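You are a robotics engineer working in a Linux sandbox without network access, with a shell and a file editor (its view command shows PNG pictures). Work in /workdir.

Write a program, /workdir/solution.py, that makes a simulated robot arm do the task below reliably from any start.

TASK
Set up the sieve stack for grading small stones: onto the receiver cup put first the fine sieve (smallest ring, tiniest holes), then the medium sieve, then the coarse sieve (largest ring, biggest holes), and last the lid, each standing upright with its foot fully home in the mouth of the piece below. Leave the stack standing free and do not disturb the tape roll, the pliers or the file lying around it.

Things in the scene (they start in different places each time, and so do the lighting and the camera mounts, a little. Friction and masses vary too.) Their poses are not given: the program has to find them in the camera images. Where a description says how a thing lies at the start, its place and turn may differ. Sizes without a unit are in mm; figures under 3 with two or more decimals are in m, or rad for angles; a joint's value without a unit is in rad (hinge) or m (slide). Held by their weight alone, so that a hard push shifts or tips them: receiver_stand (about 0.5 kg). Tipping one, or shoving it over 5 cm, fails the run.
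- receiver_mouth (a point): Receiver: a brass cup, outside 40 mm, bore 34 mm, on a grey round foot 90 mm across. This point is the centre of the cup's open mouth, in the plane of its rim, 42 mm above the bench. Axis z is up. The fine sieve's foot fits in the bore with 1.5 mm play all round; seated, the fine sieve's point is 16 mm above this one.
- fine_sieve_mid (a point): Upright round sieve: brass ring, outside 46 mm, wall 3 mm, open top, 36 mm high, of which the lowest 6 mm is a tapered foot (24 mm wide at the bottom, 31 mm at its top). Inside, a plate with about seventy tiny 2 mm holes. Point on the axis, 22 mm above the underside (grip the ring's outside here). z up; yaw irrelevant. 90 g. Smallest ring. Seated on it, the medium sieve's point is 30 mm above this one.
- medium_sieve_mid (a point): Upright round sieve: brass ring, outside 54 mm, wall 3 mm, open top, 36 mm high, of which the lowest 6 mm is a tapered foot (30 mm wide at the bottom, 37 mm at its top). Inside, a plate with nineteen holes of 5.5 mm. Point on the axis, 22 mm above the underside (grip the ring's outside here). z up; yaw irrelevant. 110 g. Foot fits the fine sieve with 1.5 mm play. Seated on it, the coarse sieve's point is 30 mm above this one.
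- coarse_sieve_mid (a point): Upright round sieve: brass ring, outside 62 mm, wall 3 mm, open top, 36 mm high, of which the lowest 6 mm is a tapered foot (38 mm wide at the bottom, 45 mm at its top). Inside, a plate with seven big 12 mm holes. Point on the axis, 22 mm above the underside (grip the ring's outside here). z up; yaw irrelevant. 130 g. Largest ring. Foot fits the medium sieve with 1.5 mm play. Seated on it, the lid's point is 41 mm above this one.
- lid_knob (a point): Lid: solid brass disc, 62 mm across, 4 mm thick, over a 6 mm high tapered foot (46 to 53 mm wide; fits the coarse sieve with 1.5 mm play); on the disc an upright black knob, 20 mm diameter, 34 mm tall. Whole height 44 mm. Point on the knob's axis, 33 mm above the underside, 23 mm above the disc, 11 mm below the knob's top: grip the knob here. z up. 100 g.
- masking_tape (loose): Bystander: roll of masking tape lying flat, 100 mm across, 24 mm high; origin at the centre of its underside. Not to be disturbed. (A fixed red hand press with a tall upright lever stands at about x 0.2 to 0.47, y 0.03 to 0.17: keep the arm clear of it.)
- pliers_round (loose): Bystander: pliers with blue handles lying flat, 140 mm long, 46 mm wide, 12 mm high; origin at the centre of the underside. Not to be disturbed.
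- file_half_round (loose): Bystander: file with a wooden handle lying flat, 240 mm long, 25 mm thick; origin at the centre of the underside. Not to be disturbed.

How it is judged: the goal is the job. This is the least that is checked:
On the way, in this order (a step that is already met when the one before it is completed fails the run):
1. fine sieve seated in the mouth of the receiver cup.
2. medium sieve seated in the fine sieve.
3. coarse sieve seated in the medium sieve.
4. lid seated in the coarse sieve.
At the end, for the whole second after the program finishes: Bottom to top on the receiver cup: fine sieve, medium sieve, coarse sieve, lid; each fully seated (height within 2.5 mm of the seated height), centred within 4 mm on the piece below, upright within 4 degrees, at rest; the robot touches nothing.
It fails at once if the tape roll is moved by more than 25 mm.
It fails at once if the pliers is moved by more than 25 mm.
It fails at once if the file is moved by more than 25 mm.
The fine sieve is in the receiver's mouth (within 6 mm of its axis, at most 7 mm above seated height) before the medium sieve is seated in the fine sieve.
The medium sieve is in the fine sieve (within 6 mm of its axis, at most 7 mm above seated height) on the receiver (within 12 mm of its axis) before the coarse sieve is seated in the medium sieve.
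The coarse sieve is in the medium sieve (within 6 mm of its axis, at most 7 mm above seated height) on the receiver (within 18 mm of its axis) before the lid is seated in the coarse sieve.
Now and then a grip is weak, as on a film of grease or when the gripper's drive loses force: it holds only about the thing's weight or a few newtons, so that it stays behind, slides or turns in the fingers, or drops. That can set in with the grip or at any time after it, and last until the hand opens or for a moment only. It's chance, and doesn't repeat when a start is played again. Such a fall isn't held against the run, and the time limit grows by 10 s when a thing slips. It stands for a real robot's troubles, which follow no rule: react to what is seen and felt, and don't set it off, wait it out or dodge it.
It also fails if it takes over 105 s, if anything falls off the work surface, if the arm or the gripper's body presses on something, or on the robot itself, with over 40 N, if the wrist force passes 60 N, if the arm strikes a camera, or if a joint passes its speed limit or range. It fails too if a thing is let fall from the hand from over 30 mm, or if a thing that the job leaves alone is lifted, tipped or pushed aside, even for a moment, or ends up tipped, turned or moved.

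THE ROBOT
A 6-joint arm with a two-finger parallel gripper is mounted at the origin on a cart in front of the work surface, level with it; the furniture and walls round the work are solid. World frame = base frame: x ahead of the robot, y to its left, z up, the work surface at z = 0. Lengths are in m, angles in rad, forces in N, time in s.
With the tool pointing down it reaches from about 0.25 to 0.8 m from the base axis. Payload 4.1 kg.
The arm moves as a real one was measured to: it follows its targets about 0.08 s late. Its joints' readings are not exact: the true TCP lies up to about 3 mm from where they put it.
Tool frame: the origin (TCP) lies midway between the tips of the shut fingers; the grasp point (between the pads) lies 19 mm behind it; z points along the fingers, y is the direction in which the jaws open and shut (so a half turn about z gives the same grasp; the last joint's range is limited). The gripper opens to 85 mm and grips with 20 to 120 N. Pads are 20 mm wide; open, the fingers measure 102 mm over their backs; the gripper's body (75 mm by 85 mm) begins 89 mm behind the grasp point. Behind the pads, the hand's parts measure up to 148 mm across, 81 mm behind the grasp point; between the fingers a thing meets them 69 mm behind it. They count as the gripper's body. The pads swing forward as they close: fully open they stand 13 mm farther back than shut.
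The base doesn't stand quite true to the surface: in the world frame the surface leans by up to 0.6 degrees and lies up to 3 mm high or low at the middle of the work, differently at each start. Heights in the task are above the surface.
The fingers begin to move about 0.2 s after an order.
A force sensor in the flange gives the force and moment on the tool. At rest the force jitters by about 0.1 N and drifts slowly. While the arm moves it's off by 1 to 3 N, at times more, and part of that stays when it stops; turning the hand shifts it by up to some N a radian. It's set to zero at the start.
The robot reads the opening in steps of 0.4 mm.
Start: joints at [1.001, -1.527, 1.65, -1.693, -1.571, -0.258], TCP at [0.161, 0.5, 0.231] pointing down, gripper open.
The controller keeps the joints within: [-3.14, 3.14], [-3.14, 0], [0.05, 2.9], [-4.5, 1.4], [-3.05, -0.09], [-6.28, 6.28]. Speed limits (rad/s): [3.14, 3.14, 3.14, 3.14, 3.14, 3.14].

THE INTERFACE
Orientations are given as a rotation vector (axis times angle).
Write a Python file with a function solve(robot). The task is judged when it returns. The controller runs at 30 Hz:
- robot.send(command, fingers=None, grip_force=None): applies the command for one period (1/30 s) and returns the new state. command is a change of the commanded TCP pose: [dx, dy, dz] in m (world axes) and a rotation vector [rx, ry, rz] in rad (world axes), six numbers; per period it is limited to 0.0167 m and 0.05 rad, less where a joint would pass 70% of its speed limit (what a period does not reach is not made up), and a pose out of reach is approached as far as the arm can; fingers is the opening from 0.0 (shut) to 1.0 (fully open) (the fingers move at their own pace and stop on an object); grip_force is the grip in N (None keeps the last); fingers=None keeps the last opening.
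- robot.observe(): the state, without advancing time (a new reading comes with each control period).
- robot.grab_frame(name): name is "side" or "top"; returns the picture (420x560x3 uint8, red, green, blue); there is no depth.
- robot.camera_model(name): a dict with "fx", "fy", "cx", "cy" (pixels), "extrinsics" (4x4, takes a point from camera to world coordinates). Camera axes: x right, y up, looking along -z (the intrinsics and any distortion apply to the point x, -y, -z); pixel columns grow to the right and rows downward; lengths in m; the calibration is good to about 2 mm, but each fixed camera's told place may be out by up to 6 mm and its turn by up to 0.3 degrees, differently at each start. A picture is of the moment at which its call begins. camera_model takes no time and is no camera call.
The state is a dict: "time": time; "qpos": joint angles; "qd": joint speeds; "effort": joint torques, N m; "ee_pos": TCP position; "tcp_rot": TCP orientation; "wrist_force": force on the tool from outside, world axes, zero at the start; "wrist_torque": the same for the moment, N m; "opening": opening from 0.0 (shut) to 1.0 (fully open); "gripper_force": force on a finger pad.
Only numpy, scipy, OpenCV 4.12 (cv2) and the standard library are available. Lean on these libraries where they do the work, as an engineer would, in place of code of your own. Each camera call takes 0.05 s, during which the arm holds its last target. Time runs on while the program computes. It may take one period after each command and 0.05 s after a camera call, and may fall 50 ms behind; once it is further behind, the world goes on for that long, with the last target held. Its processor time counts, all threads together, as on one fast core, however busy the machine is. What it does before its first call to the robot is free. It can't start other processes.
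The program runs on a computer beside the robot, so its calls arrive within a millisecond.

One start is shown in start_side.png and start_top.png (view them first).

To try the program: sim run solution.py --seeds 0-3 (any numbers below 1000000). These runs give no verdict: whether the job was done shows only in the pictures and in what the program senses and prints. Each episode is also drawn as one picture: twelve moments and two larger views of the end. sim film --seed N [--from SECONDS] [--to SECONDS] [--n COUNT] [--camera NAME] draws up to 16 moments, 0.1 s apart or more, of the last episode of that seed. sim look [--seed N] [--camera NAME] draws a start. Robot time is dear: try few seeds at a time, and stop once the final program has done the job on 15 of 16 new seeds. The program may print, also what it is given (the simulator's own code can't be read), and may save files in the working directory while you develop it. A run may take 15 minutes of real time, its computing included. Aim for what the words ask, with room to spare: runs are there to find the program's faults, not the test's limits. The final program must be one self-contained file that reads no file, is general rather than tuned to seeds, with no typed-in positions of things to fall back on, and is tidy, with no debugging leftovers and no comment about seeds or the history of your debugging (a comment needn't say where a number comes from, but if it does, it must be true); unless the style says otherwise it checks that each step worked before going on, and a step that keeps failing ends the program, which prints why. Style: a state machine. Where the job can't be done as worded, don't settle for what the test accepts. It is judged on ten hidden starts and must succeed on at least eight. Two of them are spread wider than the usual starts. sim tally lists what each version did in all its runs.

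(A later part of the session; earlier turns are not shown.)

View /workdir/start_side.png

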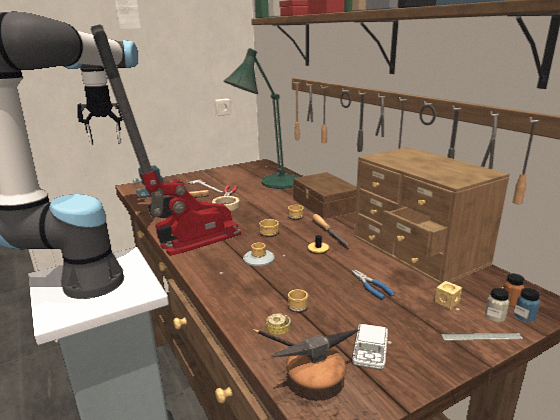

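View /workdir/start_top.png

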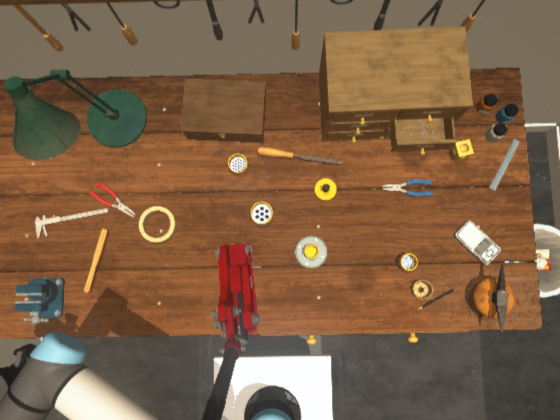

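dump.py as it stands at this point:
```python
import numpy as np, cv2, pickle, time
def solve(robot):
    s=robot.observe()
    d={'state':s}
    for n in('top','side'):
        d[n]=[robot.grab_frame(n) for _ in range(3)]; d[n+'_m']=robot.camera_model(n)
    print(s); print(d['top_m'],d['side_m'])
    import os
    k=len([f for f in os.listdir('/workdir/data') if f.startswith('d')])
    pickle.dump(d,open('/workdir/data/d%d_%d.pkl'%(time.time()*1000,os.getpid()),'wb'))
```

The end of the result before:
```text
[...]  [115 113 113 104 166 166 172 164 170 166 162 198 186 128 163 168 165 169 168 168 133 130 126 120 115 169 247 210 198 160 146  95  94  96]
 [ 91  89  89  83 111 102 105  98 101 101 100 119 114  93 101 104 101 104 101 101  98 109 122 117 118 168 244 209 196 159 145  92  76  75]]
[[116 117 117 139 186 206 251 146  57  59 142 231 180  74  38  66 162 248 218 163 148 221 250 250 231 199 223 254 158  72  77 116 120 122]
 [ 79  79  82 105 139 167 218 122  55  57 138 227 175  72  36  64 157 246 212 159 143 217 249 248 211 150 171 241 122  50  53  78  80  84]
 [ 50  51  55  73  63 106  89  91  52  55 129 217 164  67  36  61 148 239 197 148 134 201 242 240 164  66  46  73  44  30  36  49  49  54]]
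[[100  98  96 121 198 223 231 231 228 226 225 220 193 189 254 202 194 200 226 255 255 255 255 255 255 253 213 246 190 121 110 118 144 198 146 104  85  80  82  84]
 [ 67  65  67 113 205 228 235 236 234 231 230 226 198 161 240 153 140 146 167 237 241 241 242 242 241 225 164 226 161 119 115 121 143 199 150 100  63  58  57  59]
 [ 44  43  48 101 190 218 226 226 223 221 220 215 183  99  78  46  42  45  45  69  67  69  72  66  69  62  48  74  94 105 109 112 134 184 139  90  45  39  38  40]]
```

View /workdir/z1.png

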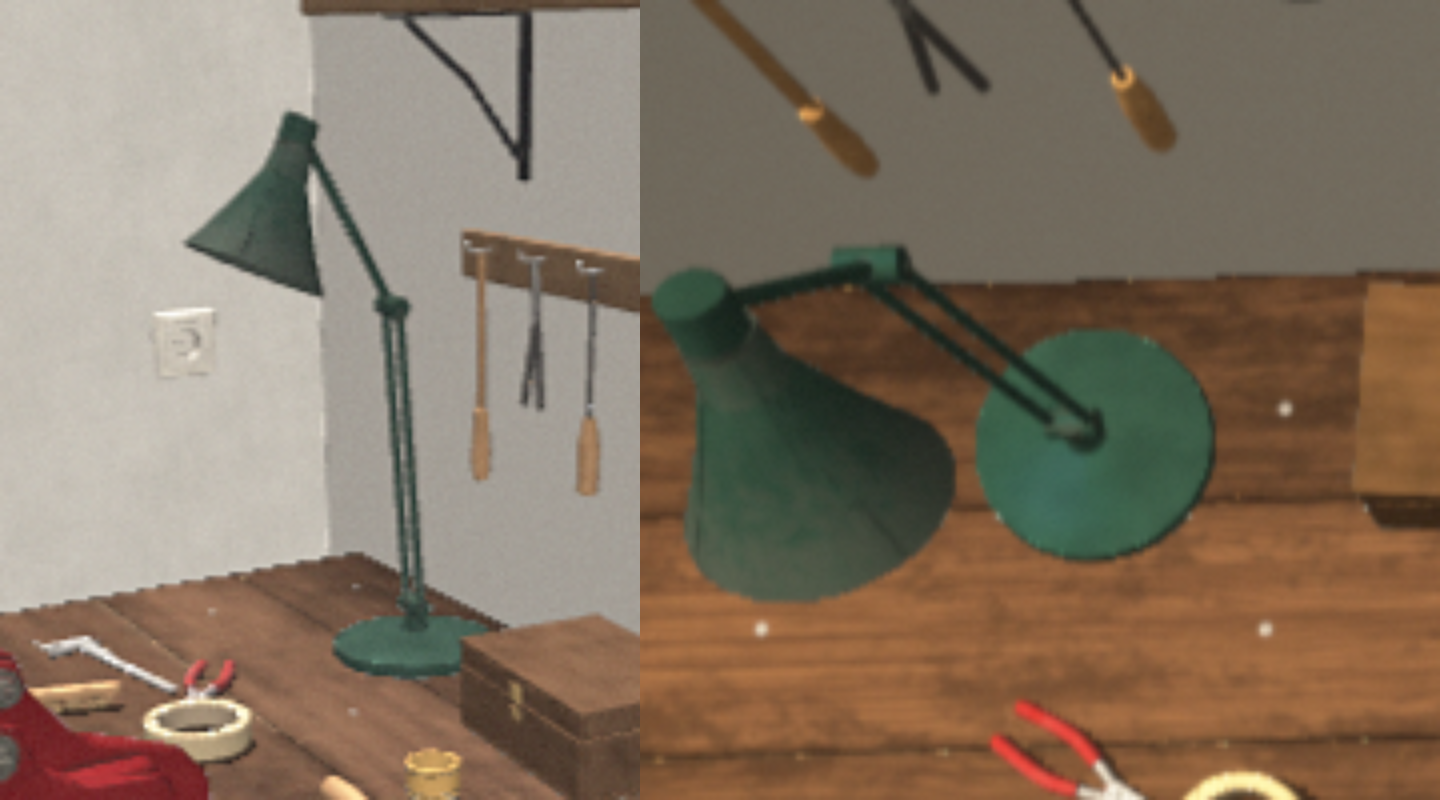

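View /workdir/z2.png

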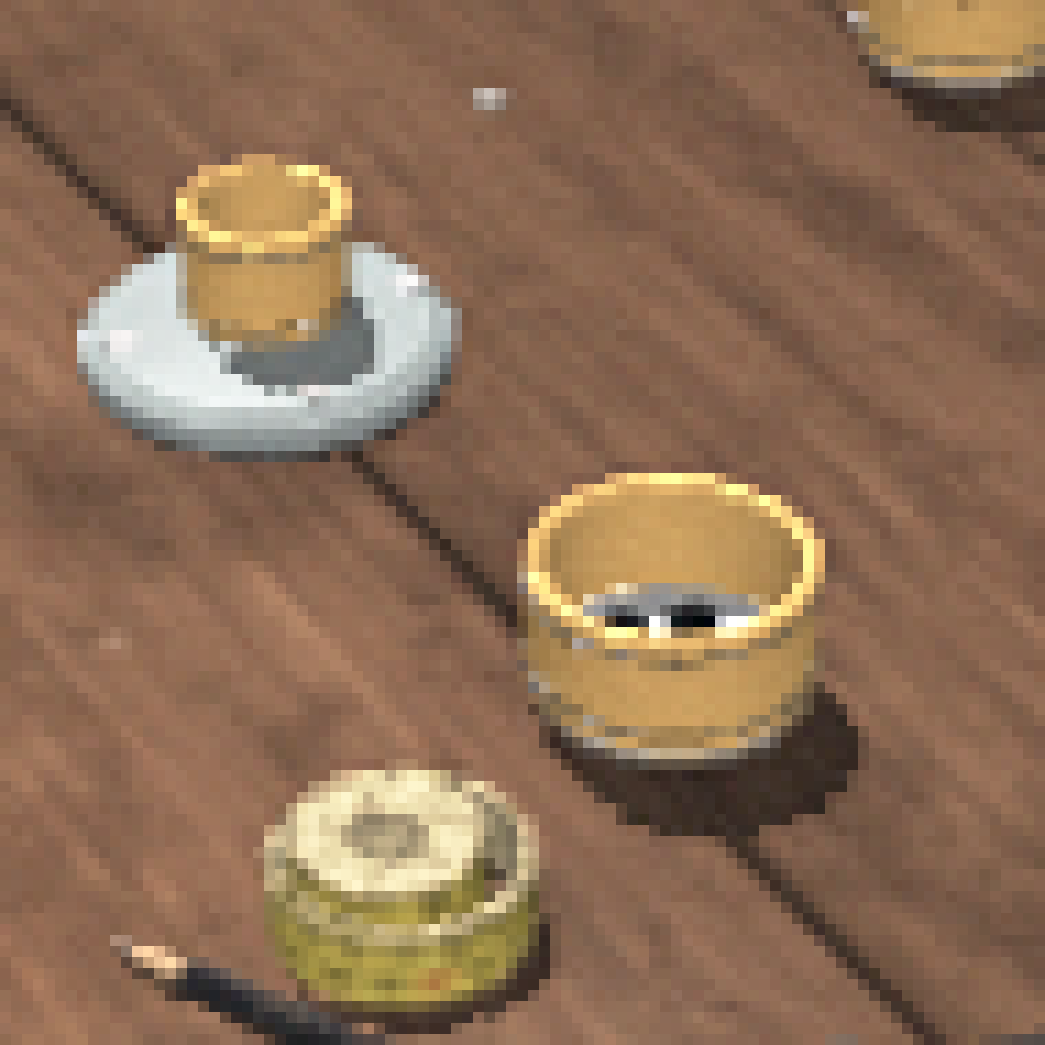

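```bash
cd /workdir; cat > p1_vision.py <<'E'
"""Stack three sieves and a lid on the receiver cup.

The pieces are found by fitting renderings of their known shapes to the two camera
pictures. A Kalman filter fuses the fits with the hand's motion, and so also learns the
errors of the camera mounts, the bench and the arm. A state machine then picks, carries,
seats and checks each piece in turn.
"""
import itertools
from dataclasses import dataclass

import cv2
import numpy as np
from scipy import ndimage, sparse
from scipy.sparse.csgraph import dijkstra
from scipy.spatial.transform import Rotation

cv2.setNumThreads(1)

MM = 1e-3
UP = np.array([0.0, 0.0, 1.0])

# ---------------------------------------------------------------- the pieces

BRASS_WALL, BRASS_TOP = (205, 160, 70), (250, 210, 85)
STEEL, BAND, BLACK = (190, 190, 190), (165, 145, 105), (40, 40, 40)


@dataclass(frozen=True)
class Part:
    """A round piece. Its position is the centre of its underside."""
    name: str
    radius: float
    height: float
    grip_width: float
    tip_height: float  # of the finger tips above the underside when it is gripped
    layers: tuple      # cones from the bottom up: (r0, z0, r1, z1, colour), in mm
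    bore: tuple = ()   # (radius, height of the floor, colour of the floor), in mm


def sieve(name, radius, foot_bottom, foot_top):
    layers = ((foot_bottom, 0, foot_top, 6, BAND), (radius, 6, radius, 8, BAND),
              (radius, 8, radius, 36, BRASS_WALL), (radius, 36, radius, 36, BRASS_TOP))
    return Part(name, radius * MM, 36 * MM, 2 * radius * MM, 10 * MM, layers,
                (radius - 3, 10, STEEL))


RECEIVER = Part("receiver", 45 * MM, 42 * MM, 0.0, 0.0,
                ((45, 0, 45, 8, STEEL), (20, 8, 20, 42, BRASS_WALL), (20, 42, 20, 42, BRASS_TOP)),
                (17, 12, BRASS_TOP))
FINE = sieve("fine sieve", 23, 12, 15.5)
MEDIUM = sieve("medium sieve", 27, 15, 18.5)
COARSE = sieve("coarse sieve", 31, 19, 22.5)
LID = Part("lid", 31 * MM, 44 * MM, 20 * MM, 17 * MM,
           ((23, 0, 26.5, 6, BAND), (31, 6, 31, 10, BRASS_WALL), (31, 10, 31, 10, BRASS_TOP),
            (10, 10, 10, 44, BLACK)))
STACK = (RECEIVER, FINE, MEDIUM, COARSE, LID)
FOOT_HEIGHT = 6 * MM


def middle(position):
    """The point of a piece whose pixel stands for the piece in a picture."""
    return position + 20 * MM * UP


# ---------------------------------------------------------------- vision

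CIRCLE = np.array([[np.cos(a), np.sin(a), 0.0] for a in np.linspace(0, 2 * np.pi, 40, False)])
OVERSAMPLE = 4
LENS_BLUR = {"top": 0.65, "side": 0.4}  # pixels
SMOOTHING = 0.6                         # pixels


class Camera:
    def __init__(self, name, model, error=np.zeros(7)):
        """error corrects the told model: shift (3), turn (3) and focal scale (1)."""
        pose = np.asarray(model["extrinsics"], float)
        self.name = name
        self.origin = pose[:3, 3] + error[:3]
        self.axes = cv2.Rodrigues(error[3:6])[0] @ pose[:3, :3] @ np.diag([1.0, -1.0, -1.0])
        self.focal = np.array([model["fx"], model["fy"]]) * (1 + error[6])
        self.centre = np.array([model["cx"], model["cy"]])

    def project(self, points):
        local = (points - self.origin) @ self.axes
        return self.centre + self.focal * local[..., :2] / local[..., 2:]

    def lift(self, pixel, z):
        """The point at height z that is seen at a pixel."""
        ray = self.axes @ np.append((pixel - self.centre) / self.focal, 1.0)
        return self.origin + ray * (z - self.origin[2]) / ray[2]


def hues(rgb):
    """Yellowness and greyness of each pixel; neither changes much in shadow."""
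    red, green, blue = np.moveaxis(np.asarray(rgb, np.float32), -1, 0)
    scale = np.maximum(red, green) + 4
    return np.stack([np.clip((green - blue) / scale, 0, 0.6),
                     0.3 * np.clip(blue / scale, 0, 0.95)], -1)


def fill_hull(canvas, pixels, colour):
    hull = cv2.convexHull(np.round(16 * pixels).astype(np.int32))
    cv2.fillConvexPoly(canvas, hull, colour, shift=4)


def ring(position, radius, z, turn=np.eye(3)):
    return position + ((radius * CIRCLE + z * UP) * MM) @ turn.T


def solids(part, position, turn=np.eye(3)):
    """The piece as convex point sets, one for each layer."""
    return [np.vstack([ring(position, r0, z0, turn), ring(position, r1, z1, turn)])
            for r0, z0, r1, z1, _ in part.layers]


def render(camera, part, position, corner, size, wood, turn=np.eye(3)):
    """Oversampled hues of a piece against wood, less the wood's own, and the area to compare."""
    def pixels(points):
        return (camera.project(points) - corner + 0.5) * OVERSAMPLE - 0.5

    def disc(radius, z):
        mask = np.zeros(area.shape, np.uint8)
        fill_hull(mask, pixels(ring(position, radius, z, turn)), 1)
        return mask > 0

    area = np.zeros((size * OVERSAMPLE,) * 2, np.uint8)
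    canvas = np.full((*area.shape, 3), wood, np.float32)
    for points, layer in zip(solids(part, position, turn), part.layers):
        fill_hull(canvas, pixels(points), layer[-1])
        fill_hull(area, pixels(points), 1)
    if part.bore:
        radius, floor, colour = part.bore
        mouth = disc(radius, part.height / MM)
        canvas[mouth] = BRASS_WALL
        canvas[mouth & disc(radius, floor)] = colour
    canvas = cv2.GaussianBlur(canvas, (0, 0), LENS_BLUR[camera.name] * OVERSAMPLE)
    model = cv2.GaussianBlur(hues(canvas) - hues(wood), (0, 0), SMOOTHING * OVERSAMPLE)
    near = cv2.distanceTransform(1 - area, cv2.DIST_L2, 3) < 2.5 * OVERSAMPLE
    return model, near.astype(np.float32)


def correlate(seen, weight, model, area):
    """Normalised correlation of a model with the weighted picture, for every shift."""
    def slide(a, b):
        return cv2.matchTemplate(a, b, cv2.TM_CCORR)

    cross = slide(seen * weight[..., None], model)
    model_energy = slide(weight, (model ** 2).sum(-1))
    seen_energy = slide((seen ** 2).sum(-1) * weight, area)
    floor = 0.05 * (model ** 2).sum()
    return cross / np.sqrt(np.maximum(model_energy, floor) * np.maximum(seen_energy, model_energy / 2) + 1e-6)


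def crop(image, corner, size):
    centre = corner + (size - 1) / 2
    return cv2.getRectSubPix(image, (size, size), (float(centre[0]), float(centre[1])))


@dataclass
class Sighting:
    pixel: np.ndarray  # of the piece's middle
    score: float       # correlation with the rendering, 1 at best
    visible: float     # share of the piece that nothing hides


class View:
    """One picture, with the camera that took it."""

    def __init__(self, camera, picture):
        self.camera = camera
        self.picture = picture.astype(np.float32)
        red, green, blue = np.moveaxis(self.picture, -1, 0)
        self.is_wood = (abs(green / (red + 1) - 0.67) < 0.1) & (abs((green - blue) / (red + 1) - 0.22) < 0.1)
        self.is_press = cv2.dilate((red > 2.2 * green + 10).astype(np.uint8), np.ones((3, 3)))
        self.wood = np.median(self.picture[150:330:3, 200:420:3][self.is_wood[150:330:3, 200:420:3]], axis=0)
        self.seen = cv2.GaussianBlur(hues(picture) - hues(self.wood), (0, 0), SMOOTHING)

    def window(self, part, position):
        """Corner and size of the square of pixels that holds a piece."""
        pixels = self.camera.project(np.vstack(solids(part, position)))
        low, high = pixels.min(0), pixels.max(0)
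        size = int((high - low).max()) + 9
        return np.round((low + high - size + 1) / 2), size

    def fit(self, part, position, others=(), reach=3, turn=np.eye(3)):
        """Fit a piece within reach pixels of a position, ignoring what the other solids cover."""
        corner, size = self.window(part, position)
        model, area = render(self.camera, part, position, corner, size, self.wood, turn)
        corner, size = corner - reach, size + 2 * reach
        hidden = crop(self.is_press, corner, size)
        for points in others:
            fill_hull(hidden, self.camera.project(points) - corner, 1)
        hidden = cv2.dilate(hidden, cv2.getStructuringElement(cv2.MORPH_CROSS, (3, 3)))
        fine = (size * OVERSAMPLE,) * 2
        weight = cv2.resize(1 - hidden.astype(np.float32), fine)
        seen = np.dstack([crop(np.ascontiguousarray(self.seen[..., i]), corner, size) for i in (0, 1)])
        seen = cv2.resize(seen, fine, interpolation=cv2.INTER_CUBIC)
        scores = correlate(seen, weight, model, area)
        row, col = np.unravel_index(scores.argmax(), scores.shape)
        peak = np.array([col, row], float)
        if 0 < min(row, col) and max(row, col) < len(scores) - 1:
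            for axis, (a, b, c) in enumerate((scores[row, col - 1:col + 2], scores[row - 1:row + 2, col])):
                peak[axis] += 0.5 * (a - c) / min(a - 2 * b + c, -1e-9)
        visible = (weight[row:row + len(area), col:col + len(area)] * area).sum() / area.sum()
        self.dbg = (seen[row:row + len(area), col:col + len(area)], model, weight[row:row + len(area), col:col + len(area)] * area)
        pixel = self.camera.project(middle(position)) + peak / OVERSAMPLE - reach
        return Sighting(pixel, float(scores[row, col]), float(visible))

    def candidates(self, part, region, count=5):
        """Likely positions of a piece standing on the bench within (x0, x1, y0, y1)."""
        x0, x1, y0, y1 = region
        sample = np.array([(x0 + x1) / 2, (y0 + y1) / 2, 0.0])
        corner, size = self.window(part, sample)
        model, area = (cv2.resize(a, (size, size), interpolation=cv2.INTER_AREA)
                       for a in render(self.camera, part, sample, corner, size, self.wood))
        scores = correlate(self.seen, np.ones(self.seen.shape[:2], np.float32), model, area)
        rows, cols = np.nonzero((scores == ndimage.maximum_filter(scores, 11)) & (scores > 0.3))
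        offset = self.camera.project(middle(sample)) - corner
        found = []
        for i in np.argsort(-scores[rows, cols]):
            x, y, _ = self.camera.lift(offset + (cols[i], rows[i]), middle(sample)[2])
            if x0 < x < x1 and y0 < y < y1:
                found.append(np.array([x, y, 0.0]))
            if len(found) == count:
                break
        return found
E
cat > t1.py <<'E'
from p1_vision import *
import pickle,time
np.set_printoptions(precision=3,suppress=True,linewidth=200)
D=[pickle.load(open(f'data/s{s}.pkl','rb')) for s in range(4)]
rows=[]
for s in range(24):
    d=D[s if s<4 else 0]
    t0=time.time()
    v=View(Camera('top',d['top_m']),cv2.imread(f'looks/top_{s}.png')[...,::-1])
    sv=View(Camera('side',d['side_m']),cv2.imread(f'looks/side_{s}.png')[...,::-1])
    out=[];best={};tiles=[];tiles2=[]
    for p in STACK:
        r=sorted([(v.fit(p,c).score,tuple(c)) for c in v.candidates(p,(.22,.8,-.55,.45))],reverse=True)
        out.append('%s %.2f/%.2f'%(p.name[:4],r[0][0],r[1][0]))
        c=np.array(r[0][1]); f=v.fit(p,c); c=v.camera.lift(f.pixel,.02)-.02*UP; f=v.fit(p,c); best[p]=v.camera.lift(f.pixel,.02)-.02*UP
        tiles.append(v.dbg)
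    print(s,out,'%.2f'%(time.time()-t0))
    if s<4:
        for p in STACK:
            f=sv.fit(p,best[p],[q for o in STACK if o is not p for q in solids(o,best[o])],reach=6)
            print('    ',p.name,best[p],f.pixel-sv.camera.project(middle(best[p])),'%.2f %.2f'%(f.score,f.visible));tiles2.append(sv.dbg)
        for T in(tiles,tiles2):
            rows.append(np.hstack([cv2.resize(np.clip(128+a*400,0,255).astype(np.uint8),(130,130)) for t in T for a in (t[0][...,0],t[1][...,0],(t[0]-t[1])[...,0]*t[2])]))
cv2.imwrite('z1.png',np.vstack(rows))
E
python3 t1.py
```

View /workdir/z1.png

```text
0 ['rece 0.98/0.65', 'fine 0.97/0.72', 'medi 0.98/0.75', 'coar 0.97/0.76', 'lid 0.97/0.63'] 0.35
     receiver [0.532 0.191 0.   ] [-2.019 -1.046] 0.84 0.86
     fine sieve [ 0.638 -0.271  0.   ] [-2.185  0.636] 0.67 1.00
     medium sieve [ 0.597 -0.144  0.   ] [-2.198  0.346] 0.68 1.00
     coarse sieve [ 0.438 -0.196  0.   ] [-2.036  0.511] 0.68 1.00
     lid [ 0.55  -0.374  0.   ] [-2.078  1.217] 0.82 1.00
1 ['rece 0.97/0.66', 'fine 0.90/0.79', 'medi 0.90/0.81', 'coar 0.93/0.54', 'lid 0.96/0.56'] 0.35
     receiver [0.659 0.048 0.   ] [3.571 0.909] 0.81 1.00
     fine sieve [ 0.63 -0.32  0.  ] [5.044 2.113] 0.54 1.00
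     medium sieve [ 0.442 -0.304  0.   ] [4.691 1.843] 0.55 1.00
     coarse sieve [ 0.516 -0.2    0.   ] [4.447 2.086] 0.56 0.99
     lid [0.53  0.183 0.   ] [3.453 1.723] 0.77 1.00
2 ['rece 0.97/0.72', 'fine 0.96/0.77', 'medi 0.95/0.81', 'coar 0.96/0.67', 'lid 0.97/0.63'] 0.34
     receiver [ 0.401 -0.215  0.   ] [-1.714 -1.852] 0.85 1.00
     fine sieve [0.66 0.1  0.  ] [-1.79  -1.962] 0.67 1.00
     medium sieve [ 0.628 -0.179  0.   ] [-2.759 -2.577] 0.68 0.78
     coarse sieve [ 0.412 -0.38   0.   ] [-1.698 -0.349] 0.69 1.00
     lid [ 0.653 -0.078  0.   ] [-1.703 -1.037] 0.83 0.93
3 ['rece 0.97/0.50', 'fine 0.97/0.68', 'medi 0.97/0.73', 'coar 0.96/0.79', 'lid 0.99/0.48'] 0.33
     receiver [ 0.619 -0.188  0.   ] [-0.405 -0.73 ] 0.84 0.91
     fine sieve [ 0.669 -0.093  0.   ] [0.007 1.709] 0.61 0.78
     medium sieve [ 0.501 -0.378  0.   ] [-0.969  0.874] 0.59 1.00
     coarse sieve [0.581 0.124 0.   ] [0.203 0.839] 0.61 1.00
     lid [ 0.49  -0.188  0.   ] [-0.047  1.337] 0.81 1.00
4 ['rece 0.98/0.84', 'fine 0.98/0.71', 'medi 0.97/0.75', 'coar 0.98/0.80', 'lid 0.97/0.58'] 0.33
5 ['rece 0.97/0.53', 'fine 0.97/0.78', 'medi 0.97/0.79', 'coar 0.97/0.72', 'lid 0.94/0.56'] 0.33
6 ['rece 0.98/0.58', 'fine 0.97/0.70', 'medi 0.97/0.76', 'coar 0.97/0.79', 'lid 0.97/0.64'] 0.33
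7 ['rece 0.97/0.54', 'fine 0.97/0.65', 'medi 0.97/0.75', 'coar 0.98/0.84', 'lid 0.98/0.62'] 0.34
8 ['rece 0.94/0.60', 'fine 0.97/0.76', 'medi 0.98/0.81', 'coar 0.97/0.81', 'lid 0.96/0.54'] 0.35
9 ['rece 0.98/0.52', 'fine 0.96/0.77', 'medi 0.97/0.80', 'coar 0.97/0.76', 'lid 0.96/0.61'] 0.34
10 ['rece 0.96/0.59', 'fine 0.97/0.77', 'medi 0.98/0.79', 'coar 0.98/0.71', 'lid 0.98/0.61'] 0.34
11 ['rece 0.99/0.65', 'fine 0.95/0.77', 'medi 0.96/0.77', 'coar 0.97/0.69', 'lid 0.98/0.64'] 0.34
12 ['rece 0.96/0.51', 'fine 0.96/0.73', 'medi 0.98/0.76', 'coar 0.98/0.80', 'lid 0.96/0.62'] 0.34
13 ['rece 0.98/0.57', 'fine 0.97/0.69', 'medi 0.97/0.78', 'coar 0.96/0.77', 'lid 0.98/0.65'] 0.35
14 ['rece 0.96/0.66', 'fine 0.96/0.77', 'medi 0.97/0.80', 'coar 0.97/0.70', 'lid 0.97/0.64'] 0.35
15 ['rece 0.97/0.56', 'fine 0.98/0.72', 'medi 0.98/0.77', 'coar 0.98/0.79', 'lid 0.97/0.60'] 0.32
16 ['rece 0.96/0.57', 'fine 0.96/0.79', 'medi 0.96/0.81', 'coar 0.97/0.44', 'lid 0.96/0.59'] 0.33
17 ['rece 0.93/0.73', 'fine 0.93/0.76', 'medi 0.95/0.75', 'coar 0.96/0.68', 'lid 0.94/0.59'] 0.32
18 ['rece 0.96/0.66', 'fine 0.96/0.79', 'medi 0.97/0.79', 'coar 0.98/0.75', 'lid 0.95/0.61'] 0.32
19 ['rece 0.94/0.55', 'fine 0.98/0.74', 'medi 0.97/0.80', 'coar 0.98/0.75', 'lid 0.98/0.65'] 0.32
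20 ['rece 0.97/0.50', 'fine 0.95/0.82', 'medi 0.95/0.82', 'coar 0.96/0.56', 'lid 0.97/0.64'] 0.32
21 ['rece 0.98/0.52', 'fine 0.95/0.78', 'medi 0.97/0.81', 'coar 0.98/0.69', 'lid 0.97/0.65'] 0.33
22 ['rece 0.96/0.52', 'fine 0.96/0.76', 'medi 0.97/0.79', 'coar 0.97/0.72', 'lid 0.96/0.57'] 0.33
23 ['rece 0.98/0.53', 'fine 0.92/0.82', 'medi 0.95/0.87', 'coar 0.91/0.63', 'lid 0.96/0.62'] 0.37
```

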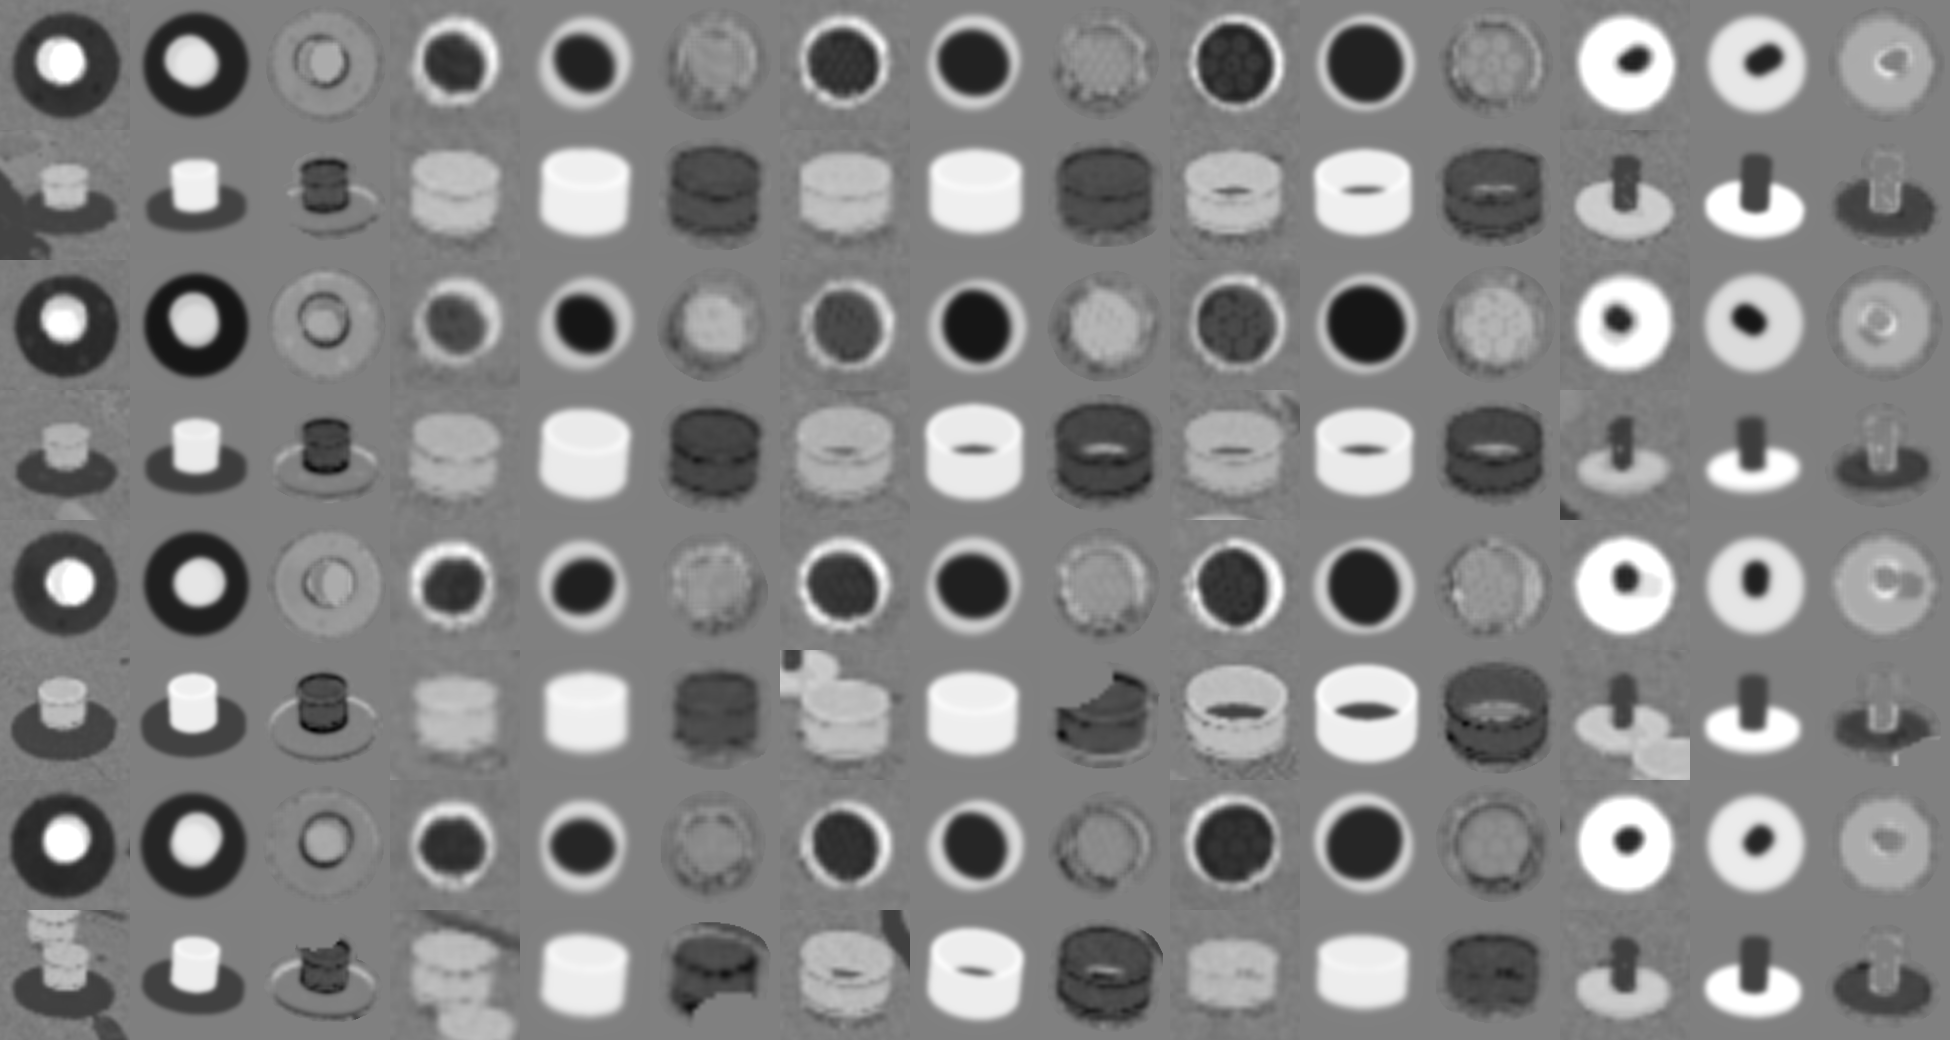

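```bash
cd /workdir; sed -i 's/print(s); print(.*$/pass/; s/range(3)/range(1)/' dump.py; sim run dump.py --seeds 4-11 | tail -3; python3 -c "
import cv2,numpy as np,pickle,glob,os
for f in glob.glob('data/d*.pkl'):
  d=pickle.load(open(f,'rb')); s=np.argmin([np.abs(d['top'][0].astype(float)-cv2.imread(f'looks/top_{s}.png')[...,::-1]).mean() for s in range(24)]); os.rename(f,f'data/s{s}.pkl')
"
cat > t2.py <<'E'
from p1_vision import *
import pickle,time
np.set_printoptions(precision=2,suppress=True,linewidth=200)
S=[]
for s in range(12):
    d=pickle.load(open(f'data/s{s}.pkl','rb'))
    v=View(Camera('top',d['top_m']),d['top'][0]); sv=View(Camera('side',d['side_m']),d['side'][0])
    best={}
    for p in STACK:
        c=np.array(max([(v.fit(p,c).score,tuple(c)) for c in v.candidates(p,(.22,.8,-.55,.45))])[1])
        for _ in 0,1: c=v.camera.lift(v.fit(p,c).pixel,.02)-.02*UP
        best[p]=c
    sb={p:sv.camera.lift(sv.fit(p,best[p],[q for o in STACK if o is not p for q in solids(o,best[o])],reach=7).pixel,.02)-.02*UP for p in STACK}
    S.append((d,[best[p] for p in STACK],[sb[p] for p in STACK]))
    def col(v,pts):
        px=v.camera.project(pts).round().astype(int); c=np.median(v.picture[px[:,1],px[:,0]],0); return c
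    for vv,b in((v,best),(sv,sb)):
        g=col(vv,ring(b[RECEIVER],34,8));l=col(vv,ring(b[LID],22,10)); w=col(vv,ring(b[MEDIUM],12,20))
        print(s,vv.camera.name,vv.wood,vv.wood/vv.wood[0],'grey',g,g/g[0],(g/vv.wood)/(g[0]/vv.wood[0]),'lid',l,l/l[0],'wall',w,w/w[0])
pickle.dump(S,open('data/S.pkl','wb'))
E
python3 t2.py | sort -k2,2 -s
```

```text
seed 11: ran (1.4 s)
  peaks (forces smoothed over 0.04 s; joint_speed as a share of its limit): {'wrist_N': 0.02, 'joint_speed': 0.0}
8 run
0 side [121.  90.  71.] [1.   0.74 0.59] grey [199. 203. 204.] [1.   1.02 1.03] [1.   1.37 1.75] lid [252. 231. 144.] [1.   0.92 0.57] wall [159.5 129.5  81. ] [1.   0.81 0.51]
1 side [123.  88.  67.] [1.   0.72 0.54] grey [179.5 175.  175.5] [1.   0.97 0.98] [1.   1.36 1.79] lid [253. 216. 129.] [1.   0.85 0.51] wall [171.5 124.   81. ] [1.   0.72 0.47]
2 side [133.  99.  78.] [1.   0.74 0.59] grey [214. 221. 220.] [1.   1.03 1.03] [1.   1.39 1.75] lid [255.  246.  160.5] [1.   0.96 0.63] wall [196.5 155.   95. ] [1.   0.79 0.48]
3 side [123.  91.  71.] [1.   0.74 0.58] grey [191.5 190.  192. ] [1.   0.99 1.  ] [1.   1.34 1.74] lid [247. 216. 130.] [1.   0.87 0.53] wall [127. 100.  72.] [1.   0.79 0.57]
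4 side [120.  87.  67.] [1.   0.73 0.56] grey [201. 202. 200.] [1. 1. 1.] [1.   1.39 1.78] lid [250.5 221.  128. ] [1.   0.88 0.51] wall [141. 110.  70.] [1.   0.78 0.5 ]
5 side [147. 103.  79.] [1.   0.7  0.54] grey [224.  217.  217.5] [1.   0.97 0.97] [1.   1.38 1.81] lid [255.  252.5 168. ] [1.   0.99 0.66] wall [170.  129.   77.5] [1.   0.76 0.46]
6 side [116.  85.  67.] [1.   0.73 0.58] grey [190.  193.5 202. ] [1.   1.02 1.06] [1.   1.39 1.84] lid [246.5 216.5 130. ] [1.   0.88 0.53] wall [147.  118.5  73.5] [1.   0.81 0.5 ]
7 side [156. 116.  91.] [1.   0.74 0.58] grey [232.5 236.  235.5] [1.   1.02 1.01] [1.   1.37 1.74] lid [255.  255.  190.5] [1.   1.   0.75] wall [167.  138.5 100. ] [1.   0.83 0.6 ]
8 side [138.  97.  73.] [1.   0.7  0.53] grey [205. 196. 186.] [1.   0.96 0.91] [1.   1.36 1.72] lid [253. 228. 135.] [1.   0.9  0.53] wall [169.5 131.   79.5] [1.   0.77 0.47]
9 side [148. 108.  85.] [1.   0.73 0.57] grey [222.  221.5 224.5] [1.   1.   1.01] [1.   1.37 1.76] lid [255. 247. 158.] [1.   0.97 0.62] wall [161.  127.   84.5] [1.   0.79 0.52]
10 side [117.  86.  65.] [1.   0.74 0.56] grey [173. 169. 163.] [1.   0.98 0.94] [1.   1.33 1.7 ] lid [241. 196. 114.] [1.   0.81 0.47] wall [200.  157.   94.5] [1.   0.79 0.47]
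11 side [115.  85.  67.] [1.   0.74 0.58] grey [162.  163.5 163. ] [1.   1.01 1.01] [1.   1.37 1.73] lid [233.  192.5 114. ] [1.   0.83 0.49] wall [179.5 142.   86. ] [1.   0.79 0.48]
0 top [129.  88.  57.] [1.   0.68 0.44] grey [210. 214. 204.] [1.   1.02 0.97] [1.   1.49 2.2 ] lid [254. 231.  74.] [1.   0.91 0.29] wall [245. 239. 231.] [1.   0.98 0.94]
1 top [129.  85.  50.] [1.   0.66 0.39] grey [182.  177.5 167.5] [1.   0.98 0.92] [1.   1.48 2.37] lid [253.  210.5  54. ] [1.   0.83 0.21] wall [227.  224.  194.5] [1.   0.99 0.86]
2 top [134.  89.  56.] [1.   0.66 0.42] grey [203.5 210.  196.5] [1.   1.03 0.97] [1.   1.55 2.31] lid [255.  240.   68.5] [1.   0.94 0.27] wall [213. 208. 194.] [1.   0.98 0.91]
3 top [130.  88.  58.] [1.   0.68 0.45] grey [204.5 201.  198.5] [1.   0.98 0.97] [1.   1.45 2.18] lid [254.  235.5  78. ] [1.   0.93 0.31] wall [229.5 226.  220.5] [1.   0.98 0.96]
4 top [144.  96.  59.] [1.   0.67 0.41] grey [228.  230.  224.5] [1.   1.01 0.98] [1.   1.51 2.4 ] lid [252. 246.  72.] [1.   0.98 0.29] wall [211.5 218.  223.5] [1.   1.03 1.06]
5 top [145.  93.  55.] [1.   0.64 0.38] grey [212. 201. 194.] [1.   0.95 0.92] [1.   1.48 2.41] lid [251. 251.  76.] [1.  1.  0.3] wall [219.  223.5 231.5] [1.   1.02 1.06]
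6 top [123.  83.  54.] [1.   0.67 0.44] grey [192. 195. 196.] [1.   1.02 1.02] [1.   1.51 2.33] lid [242.  234.5  80. ] [1.   0.97 0.33] wall [196.5 197.  201.5] [1.   1.   1.03]
7 top [122.  81.  51.] [1.   0.66 0.42] grey [188.  192.5 185.5] [1.   1.02 0.99] [1.   1.54 2.36] lid [249. 250.  88.] [1.   1.   0.35] wall [207.5 210.5 214. ] [1.   1.01 1.03]
8 top [151.  96.  55.] [1.   0.64 0.36] grey [220.  209.  186.5] [1.   0.95 0.85] [1.   1.49 2.33] lid [253.  246.5  63. ] [1.   0.97 0.25] wall [224. 229. 237.] [1.   1.02 1.06]
9 top [131.  87.  54.] [1.   0.66 0.41] grey [201.5 200.5 199.5] [1.   1.   0.99] [1.  1.5 2.4] lid [253. 241.  73.] [1.   0.95 0.29] wall [229. 232. 233.] [1.   1.01 1.02]
10 top [139.  93.  59.] [1.   0.67 0.42] grey [198. 195. 184.] [1.   0.98 0.93] [1.   1.47 2.19] lid [255. 248.  72.] [1.   0.97 0.28] wall [246.  239.5 232. ] [1.   0.97 0.94]
11 top [123.  83.  53.] [1.   0.67 0.43] grey [179.  189.5 183. ] [1.   1.06 1.02] [1.   1.57 2.37] lid [249. 210.  57.] [1.   0.84 0.23] wall [159.5 155.5 146. ] [1.   0.97 0.92]
```

```bash
cd /workdir; python3 - <<'E'
s=open('p1_vision.py').read()
a=s.index('BRASS_WALL, BRASS_TOP =');b=s.index('@dataclass(frozen')
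s=s[:a]+'''WOOD, BRASS_WALL, BRASS_TOP, BAND, STEEL, BLACK = range(6)
PALETTE = {  # red, green, blue of those surfaces as each camera shows them
    "top": np.array([(132, 88, 55), (190, 140, 50), (250, 225, 70), (165, 145, 105),
                     (200, 200, 195), (50, 50, 50)], np.float32),
    "side": np.array([(128, 94, 73), (170, 134, 82), (250, 215, 128), (150, 130, 105),
                      (190, 190, 190), (35, 35, 35)], np.float32),
}


'''+s[b:]
s=s.replace("size, wood, turn=np.eye(3)):","size, turn=np.eye(3)):")
s=s.replace("canvas = np.full((*area.shape, 3), wood, np.float32)","canvas = np.full_like(area, WOOD)")
s=s.replace("""    canvas = cv2.GaussianBlur(canvas, (0, 0)""","""    palette = PALETTE[camera.name]
    canvas = cv2.GaussianBlur(palette[canvas], (0, 0)""").replace("hues(canvas) - hues(wood)","hues(canvas) - hues(palette[WOOD])")
s=s.replace("size, self.wood, turn)","size, turn)").replace("size, self.wood))","size))")
a=s.index('        self.picture = picture.ast');b=s.index('    def window')
s=s[:a]+'''        wood = PALETTE[camera.name][WOOD]
        sample = picture[150:330:3, 200:420:3].reshape(-1, 3)
        self.picture = picture * (wood / np.median(sample, axis=0)).astype(np.float32)
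        red, green, _ = np.moveaxis(self.picture, -1, 0)
        self.is_press = cv2.dilate((red > 2.2 * green + 10).astype(np.uint8), np.ones((3, 3)))
        self.seen = cv2.GaussianBlur(hues(self.picture) - hues(wood), (0, 0), SMOOTHING)

'''+s[b:]
s=s.replace("""        sample = picture[150:330:3, 200:420:3].reshape(-1, 3)
""","""        sample = picture[150:330:3, 200:420:3].reshape(-1, 3) + 1.0
        sample = sample[np.abs(sample / sample[:, :1] - wood / wood[0]).max(1) < 0.12]
""")
open('p1_vision.py','w').write(s)
E
cat > t3.py <<'E'
import sys,p1_vision as V
from p1_vision import *
import pickle,dataclasses
np.set_printoptions(precision=2,suppress=True,linewidth=200)
S=pickle.load(open('data/S.pkl','rb'));cam=sys.argv[1]
vs=[View(Camera(cam,d[cam+'_m']),d[cam][0]) for d,_,_ in S]
P0=PALETTE[cam].copy()
par=dict(shr=0,band=8,plate=10,foot=8,footr=45,floor=12,blur=LENS_BLUR[cam],wl=1,wb=0,tl=1,tb=0,bb=0,kl=1,sl=1)
step=dict(shr=.3,band=1,plate=1,foot=1,footr=.4,floor=3,blur=.1,wl=.12,wb=6,tl=.1,tb=8,bb=10,kl=.3,sl=.1)
def parts(q):
    k=q['shr'];o=[dataclasses.replace(RECEIVER,layers=((q['footr'],0,q['footr'],q['foot'],STEEL),(20-k,q['foot'],20-k,42,BRASS_WALL),(20-k,42,20-k,42,BRASS_TOP)),bore=(17,q['floor'],BRASS_TOP))]
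    for p in STACK[1:4]:
        r=p.radius/MM-k;o.append(dataclasses.replace(p,layers=(p.layers[0],(r,6,r,q['band'],BAND),(r,q['band'],r,36,BRASS_WALL),(r,36,r,36,BRASS_TOP)),bore=(r+k-3,q['plate'],STEEL)))
    r=31-k;o.append(dataclasses.replace(LID,layers=(LID.layers[0],(r,6,r,10,BRASS_WALL),(r,10,r,10,BRASS_TOP),LID.layers[3])))
    P=P0.copy();P[1,2]+=q['wb'];P[1]*=q['wl'];P[2,2]+=q['tb'];P[2]*=q['tl'];P[3,2]+=q['bb'];P[5]*=q['kl'];P[4]*=q['sl'];PALETTE[cam]=P;LENS_BLUR[cam]=max(.05,q['blur'])
    return o
def cost(q):
    ps=parts(q);r=[]
    for v,(d,bt,bs) in zip(vs,S):
        b=bt if cam=='top' else bs
        for i,p in enumerate(ps):
            v.fit(p,b[i],[x for j in range(5) if j!=i for x in solids(ps[j],b[j])],reach=1 if cam=='top' else 2)
            s,m,w=v.dbg; r.append((((s-m)**2).sum(-1)*w).sum()/w.sum())
    return np.mean(r)*1e3
c=cost(par)
for it in range(4):
    for k in par:
        for sg in 1,-1:
            moved=False
            while True:
                q=dict(par);q[k]+=sg*step[k];n=cost(q)
                if n<c*.998:par,c,moved=q,n,True
                else:break
            if moved:break
    print(cam,c,{k:round(v,2) for k,v in par.items()})
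parts(par);print(PALETTE[cam])
E
python3 t3.py top > o1 & python3 t3.py side; wait; cat o1
```

```text
side 0.8684493 {'shr': 1.5, 'band': 10, 'plate': 9, 'foot': 11, 'footr': 43.4, 'floor': 12, 'blur': 0.7, 'wl': 1, 'wb': 0, 'tl': 1.6, 'tb': 0, 'bb': 10, 'kl': 0.7, 'sl': 1}
side 0.82726026 {'shr': 1.2, 'band': 10, 'plate': 9, 'foot': 13, 'footr': 42.2, 'floor': 12, 'blur': 0.7, 'wl': 0.88, 'wb': 0, 'tl': 1.6, 'tb': 0, 'bb': 10, 'kl': 0.7, 'sl': 1}
side 0.82726026 {'shr': 1.2, 'band': 10, 'plate': 9, 'foot': 13, 'footr': 42.2, 'floor': 12, 'blur': 0.7, 'wl': 0.88, 'wb': 0, 'tl': 1.6, 'tb': 0, 'bb': 10, 'kl': 0.7, 'sl': 1}
side 0.82726026 {'shr': 1.2, 'band': 10, 'plate': 9, 'foot': 13, 'footr': 42.2, 'floor': 12, 'blur': 0.7, 'wl': 0.88, 'wb': 0, 'tl': 1.6, 'tb': 0, 'bb': 10, 'kl': 0.7, 'sl': 1}
[[128.    94.    73.  ]
 [149.6  117.92  72.16]
 [400.   344.   204.8 ]
 [150.   130.   115.  ]
 [190.   190.   190.  ]
 [ 24.5   24.5   24.5 ]]
top 1.511019 {'shr': 0.9, 'band': 19, 'plate': 12, 'foot': 8, 'footr': 44.6, 'floor': 12, 'blur': 0.85, 'wl': 0.64, 'wb': -12, 'tl': 1.1, 'tb': -8, 'bb': 10, 'kl': 0.7, 'sl': 1.3}
top 1.4832295 {'shr': 0.9, 'band': 19, 'plate': 12, 'foot': 8, 'footr': 44.2, 'floor': 12, 'blur': 0.85, 'wl': 0.64, 'wb': -12, 'tl': 1.2, 'tb': -8, 'bb': 10, 'kl': 0.7, 'sl': 1.4}
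top 1.4832295 {'shr': 0.9, 'band': 19, 'plate': 12, 'foot': 8, 'footr': 44.2, 'floor': 12, 'blur': 0.85, 'wl': 0.64, 'wb': -12, 'tl': 1.2, 'tb': -8, 'bb': 10, 'kl': 0.7, 'sl': 1.4}
top 1.4832295 {'shr': 0.9, 'band': 19, 'plate': 12, 'foot': 8, 'footr': 44.2, 'floor': 12, 'blur': 0.85, 'wl': 0.64, 'wb': -12, 'tl': 1.2, 'tb': -8, 'bb': 10, 'kl': 0.7, 'sl': 1.4}
[[132.    88.    55.  ]
 [121.6   89.6   24.32]
 [300.   270.    74.4 ]
 [165.   145.   115.  ]
 [280.   280.   273.  ]
 [ 35.    35.    35.  ]]
```

```bash
cd /workdir; python3 - <<'E'
s=open('p1_vision.py').read()
a=s.index('    "top": np.array([(132');b=s.index('}\n',a)
s=s[:a]+'''    "top": np.array([(132, 88, 55), (140, 103, 32), (280, 252, 70), (150, 130, 100),
                     (250, 250, 244), (35, 35, 35)], np.float32),
    "side": np.array([(128, 94, 73), (160, 126, 77), (300, 258, 154), (150, 130, 112),
                      (190, 190, 190), (28, 28, 28)], np.float32),
'''+s[b:]
s=s.replace('{"top": 0.65, "side": 0.4}','{"top": 0.8, "side": 0.55}')
s=s.replace("""    def pixels(points):
        return (camera.project(points) - corner + 0.5) * OVERSAMPLE - 0.5
""","""    def pixels(points):
        return (camera.project(points) - corner + 0.5) * OVERSAMPLE - 0.5
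""")
s=s.replace("""        fill_hull(canvas, pixels(points), layer[-1])
        fill_hull(area, pixels(points), 1)
""","""        mask = np.zeros_like(area)
        fill_hull(mask, pixels(points), 1)
        area |= mask
        canvas[cv2.erode(mask, CROSS) > 0] = layer[-1]  # filling overdraws the outline
""").replace("OVERSAMPLE = 4","CROSS = cv2.getStructuringElement(cv2.MORPH_CROSS, (3, 3))\nOVERSAMPLE = 4").replace("cv2.dilate(hidden, cv2.getStructuringElement(cv2.MORPH_CROSS, (3, 3)))","cv2.dilate(hidden, CROSS)")
s=s.replace("(radius, 6, radius, 8, BAND)","(radius, 6, radius, 9, BAND)").replace("(radius, 8, radius, 36","(radius, 9, radius, 36")
open('p1_vision.py','w').write(s)
s=open('t3.py').read()
s=s.replace("footr=45,","footr=45,footr0=45,cup=12,").replace("footr=.4,","footr=.5,footr0=.5,cup=1,").replace("((q['footr'],0,","((q['footr0'],0,").replace("(20-k,q['foot'],20-k,42","(20-k,q['cup'],20-k,42").replace("band=8","band=9").replace("        for sg in 1,-1:","        if k in('wl','tl','sl','kl','blur'):continue\n        for sg in 1,-1:").replace("range(4)","range(3)").replace("foot=8","foot=10")
open('t3.py','w').write(s)
E
python3 t3.py top > o1 & python3 t3.py side; wait; cat o1
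```

```text
side 0.71913666 {'shr': 0.3, 'band': 10, 'plate': 9, 'foot': 6, 'footr': 45, 'footr0': 46.0, 'cup': 13, 'floor': 12, 'blur': 0.55, 'wl': 1, 'wb': 0, 'tl': 1, 'tb': 0, 'bb': 0, 'kl': 1, 'sl': 1}
side 0.71462137 {'shr': 0.0, 'band': 10, 'plate': 9, 'foot': 6, 'footr': 45, 'footr0': 46.0, 'cup': 13, 'floor': 12, 'blur': 0.55, 'wl': 1, 'wb': 0, 'tl': 1, 'tb': 0, 'bb': 0, 'kl': 1, 'sl': 1}
side 0.71462137 {'shr': 0.0, 'band': 10, 'plate': 9, 'foot': 6, 'footr': 45, 'footr0': 46.0, 'cup': 13, 'floor': 12, 'blur': 0.55, 'wl': 1, 'wb': 0, 'tl': 1, 'tb': 0, 'bb': 0, 'kl': 1, 'sl': 1}
[[128.  94.  73.]
 [160. 126.  77.]
 [300. 258. 154.]
 [150. 130. 112.]
 [190. 190. 190.]
 [ 28.  28.  28.]]
top 1.4489186 {'shr': 0.3, 'band': 19, 'plate': 12, 'foot': 5, 'footr': 45, 'footr0': 45.5, 'cup': 12, 'floor': 12, 'blur': 0.8, 'wl': 1, 'wb': 0, 'tl': 1, 'tb': 0, 'bb': 0, 'kl': 1, 'sl': 1}
top 1.4454265 {'shr': 0.3, 'band': 19, 'plate': 12, 'foot': 5, 'footr': 44.5, 'footr0': 45.5, 'cup': 12, 'floor': 12, 'blur': 0.8, 'wl': 1, 'wb': 0, 'tl': 1, 'tb': 0, 'bb': 0, 'kl': 1, 'sl': 1}
top 1.4454265 {'shr': 0.3, 'band': 19, 'plate': 12, 'foot': 5, 'footr': 44.5, 'footr0': 45.5, 'cup': 12, 'floor': 12, 'blur': 0.8, 'wl': 1, 'wb': 0, 'tl': 1, 'tb': 0, 'bb': 0, 'kl': 1, 'sl': 1}
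[[132.  88.  55.]
 [140. 103.  32.]
 [280. 252.  70.]
 [150. 130. 100.]
 [250. 250. 244.]
 [ 35.  35.  35.]]
```

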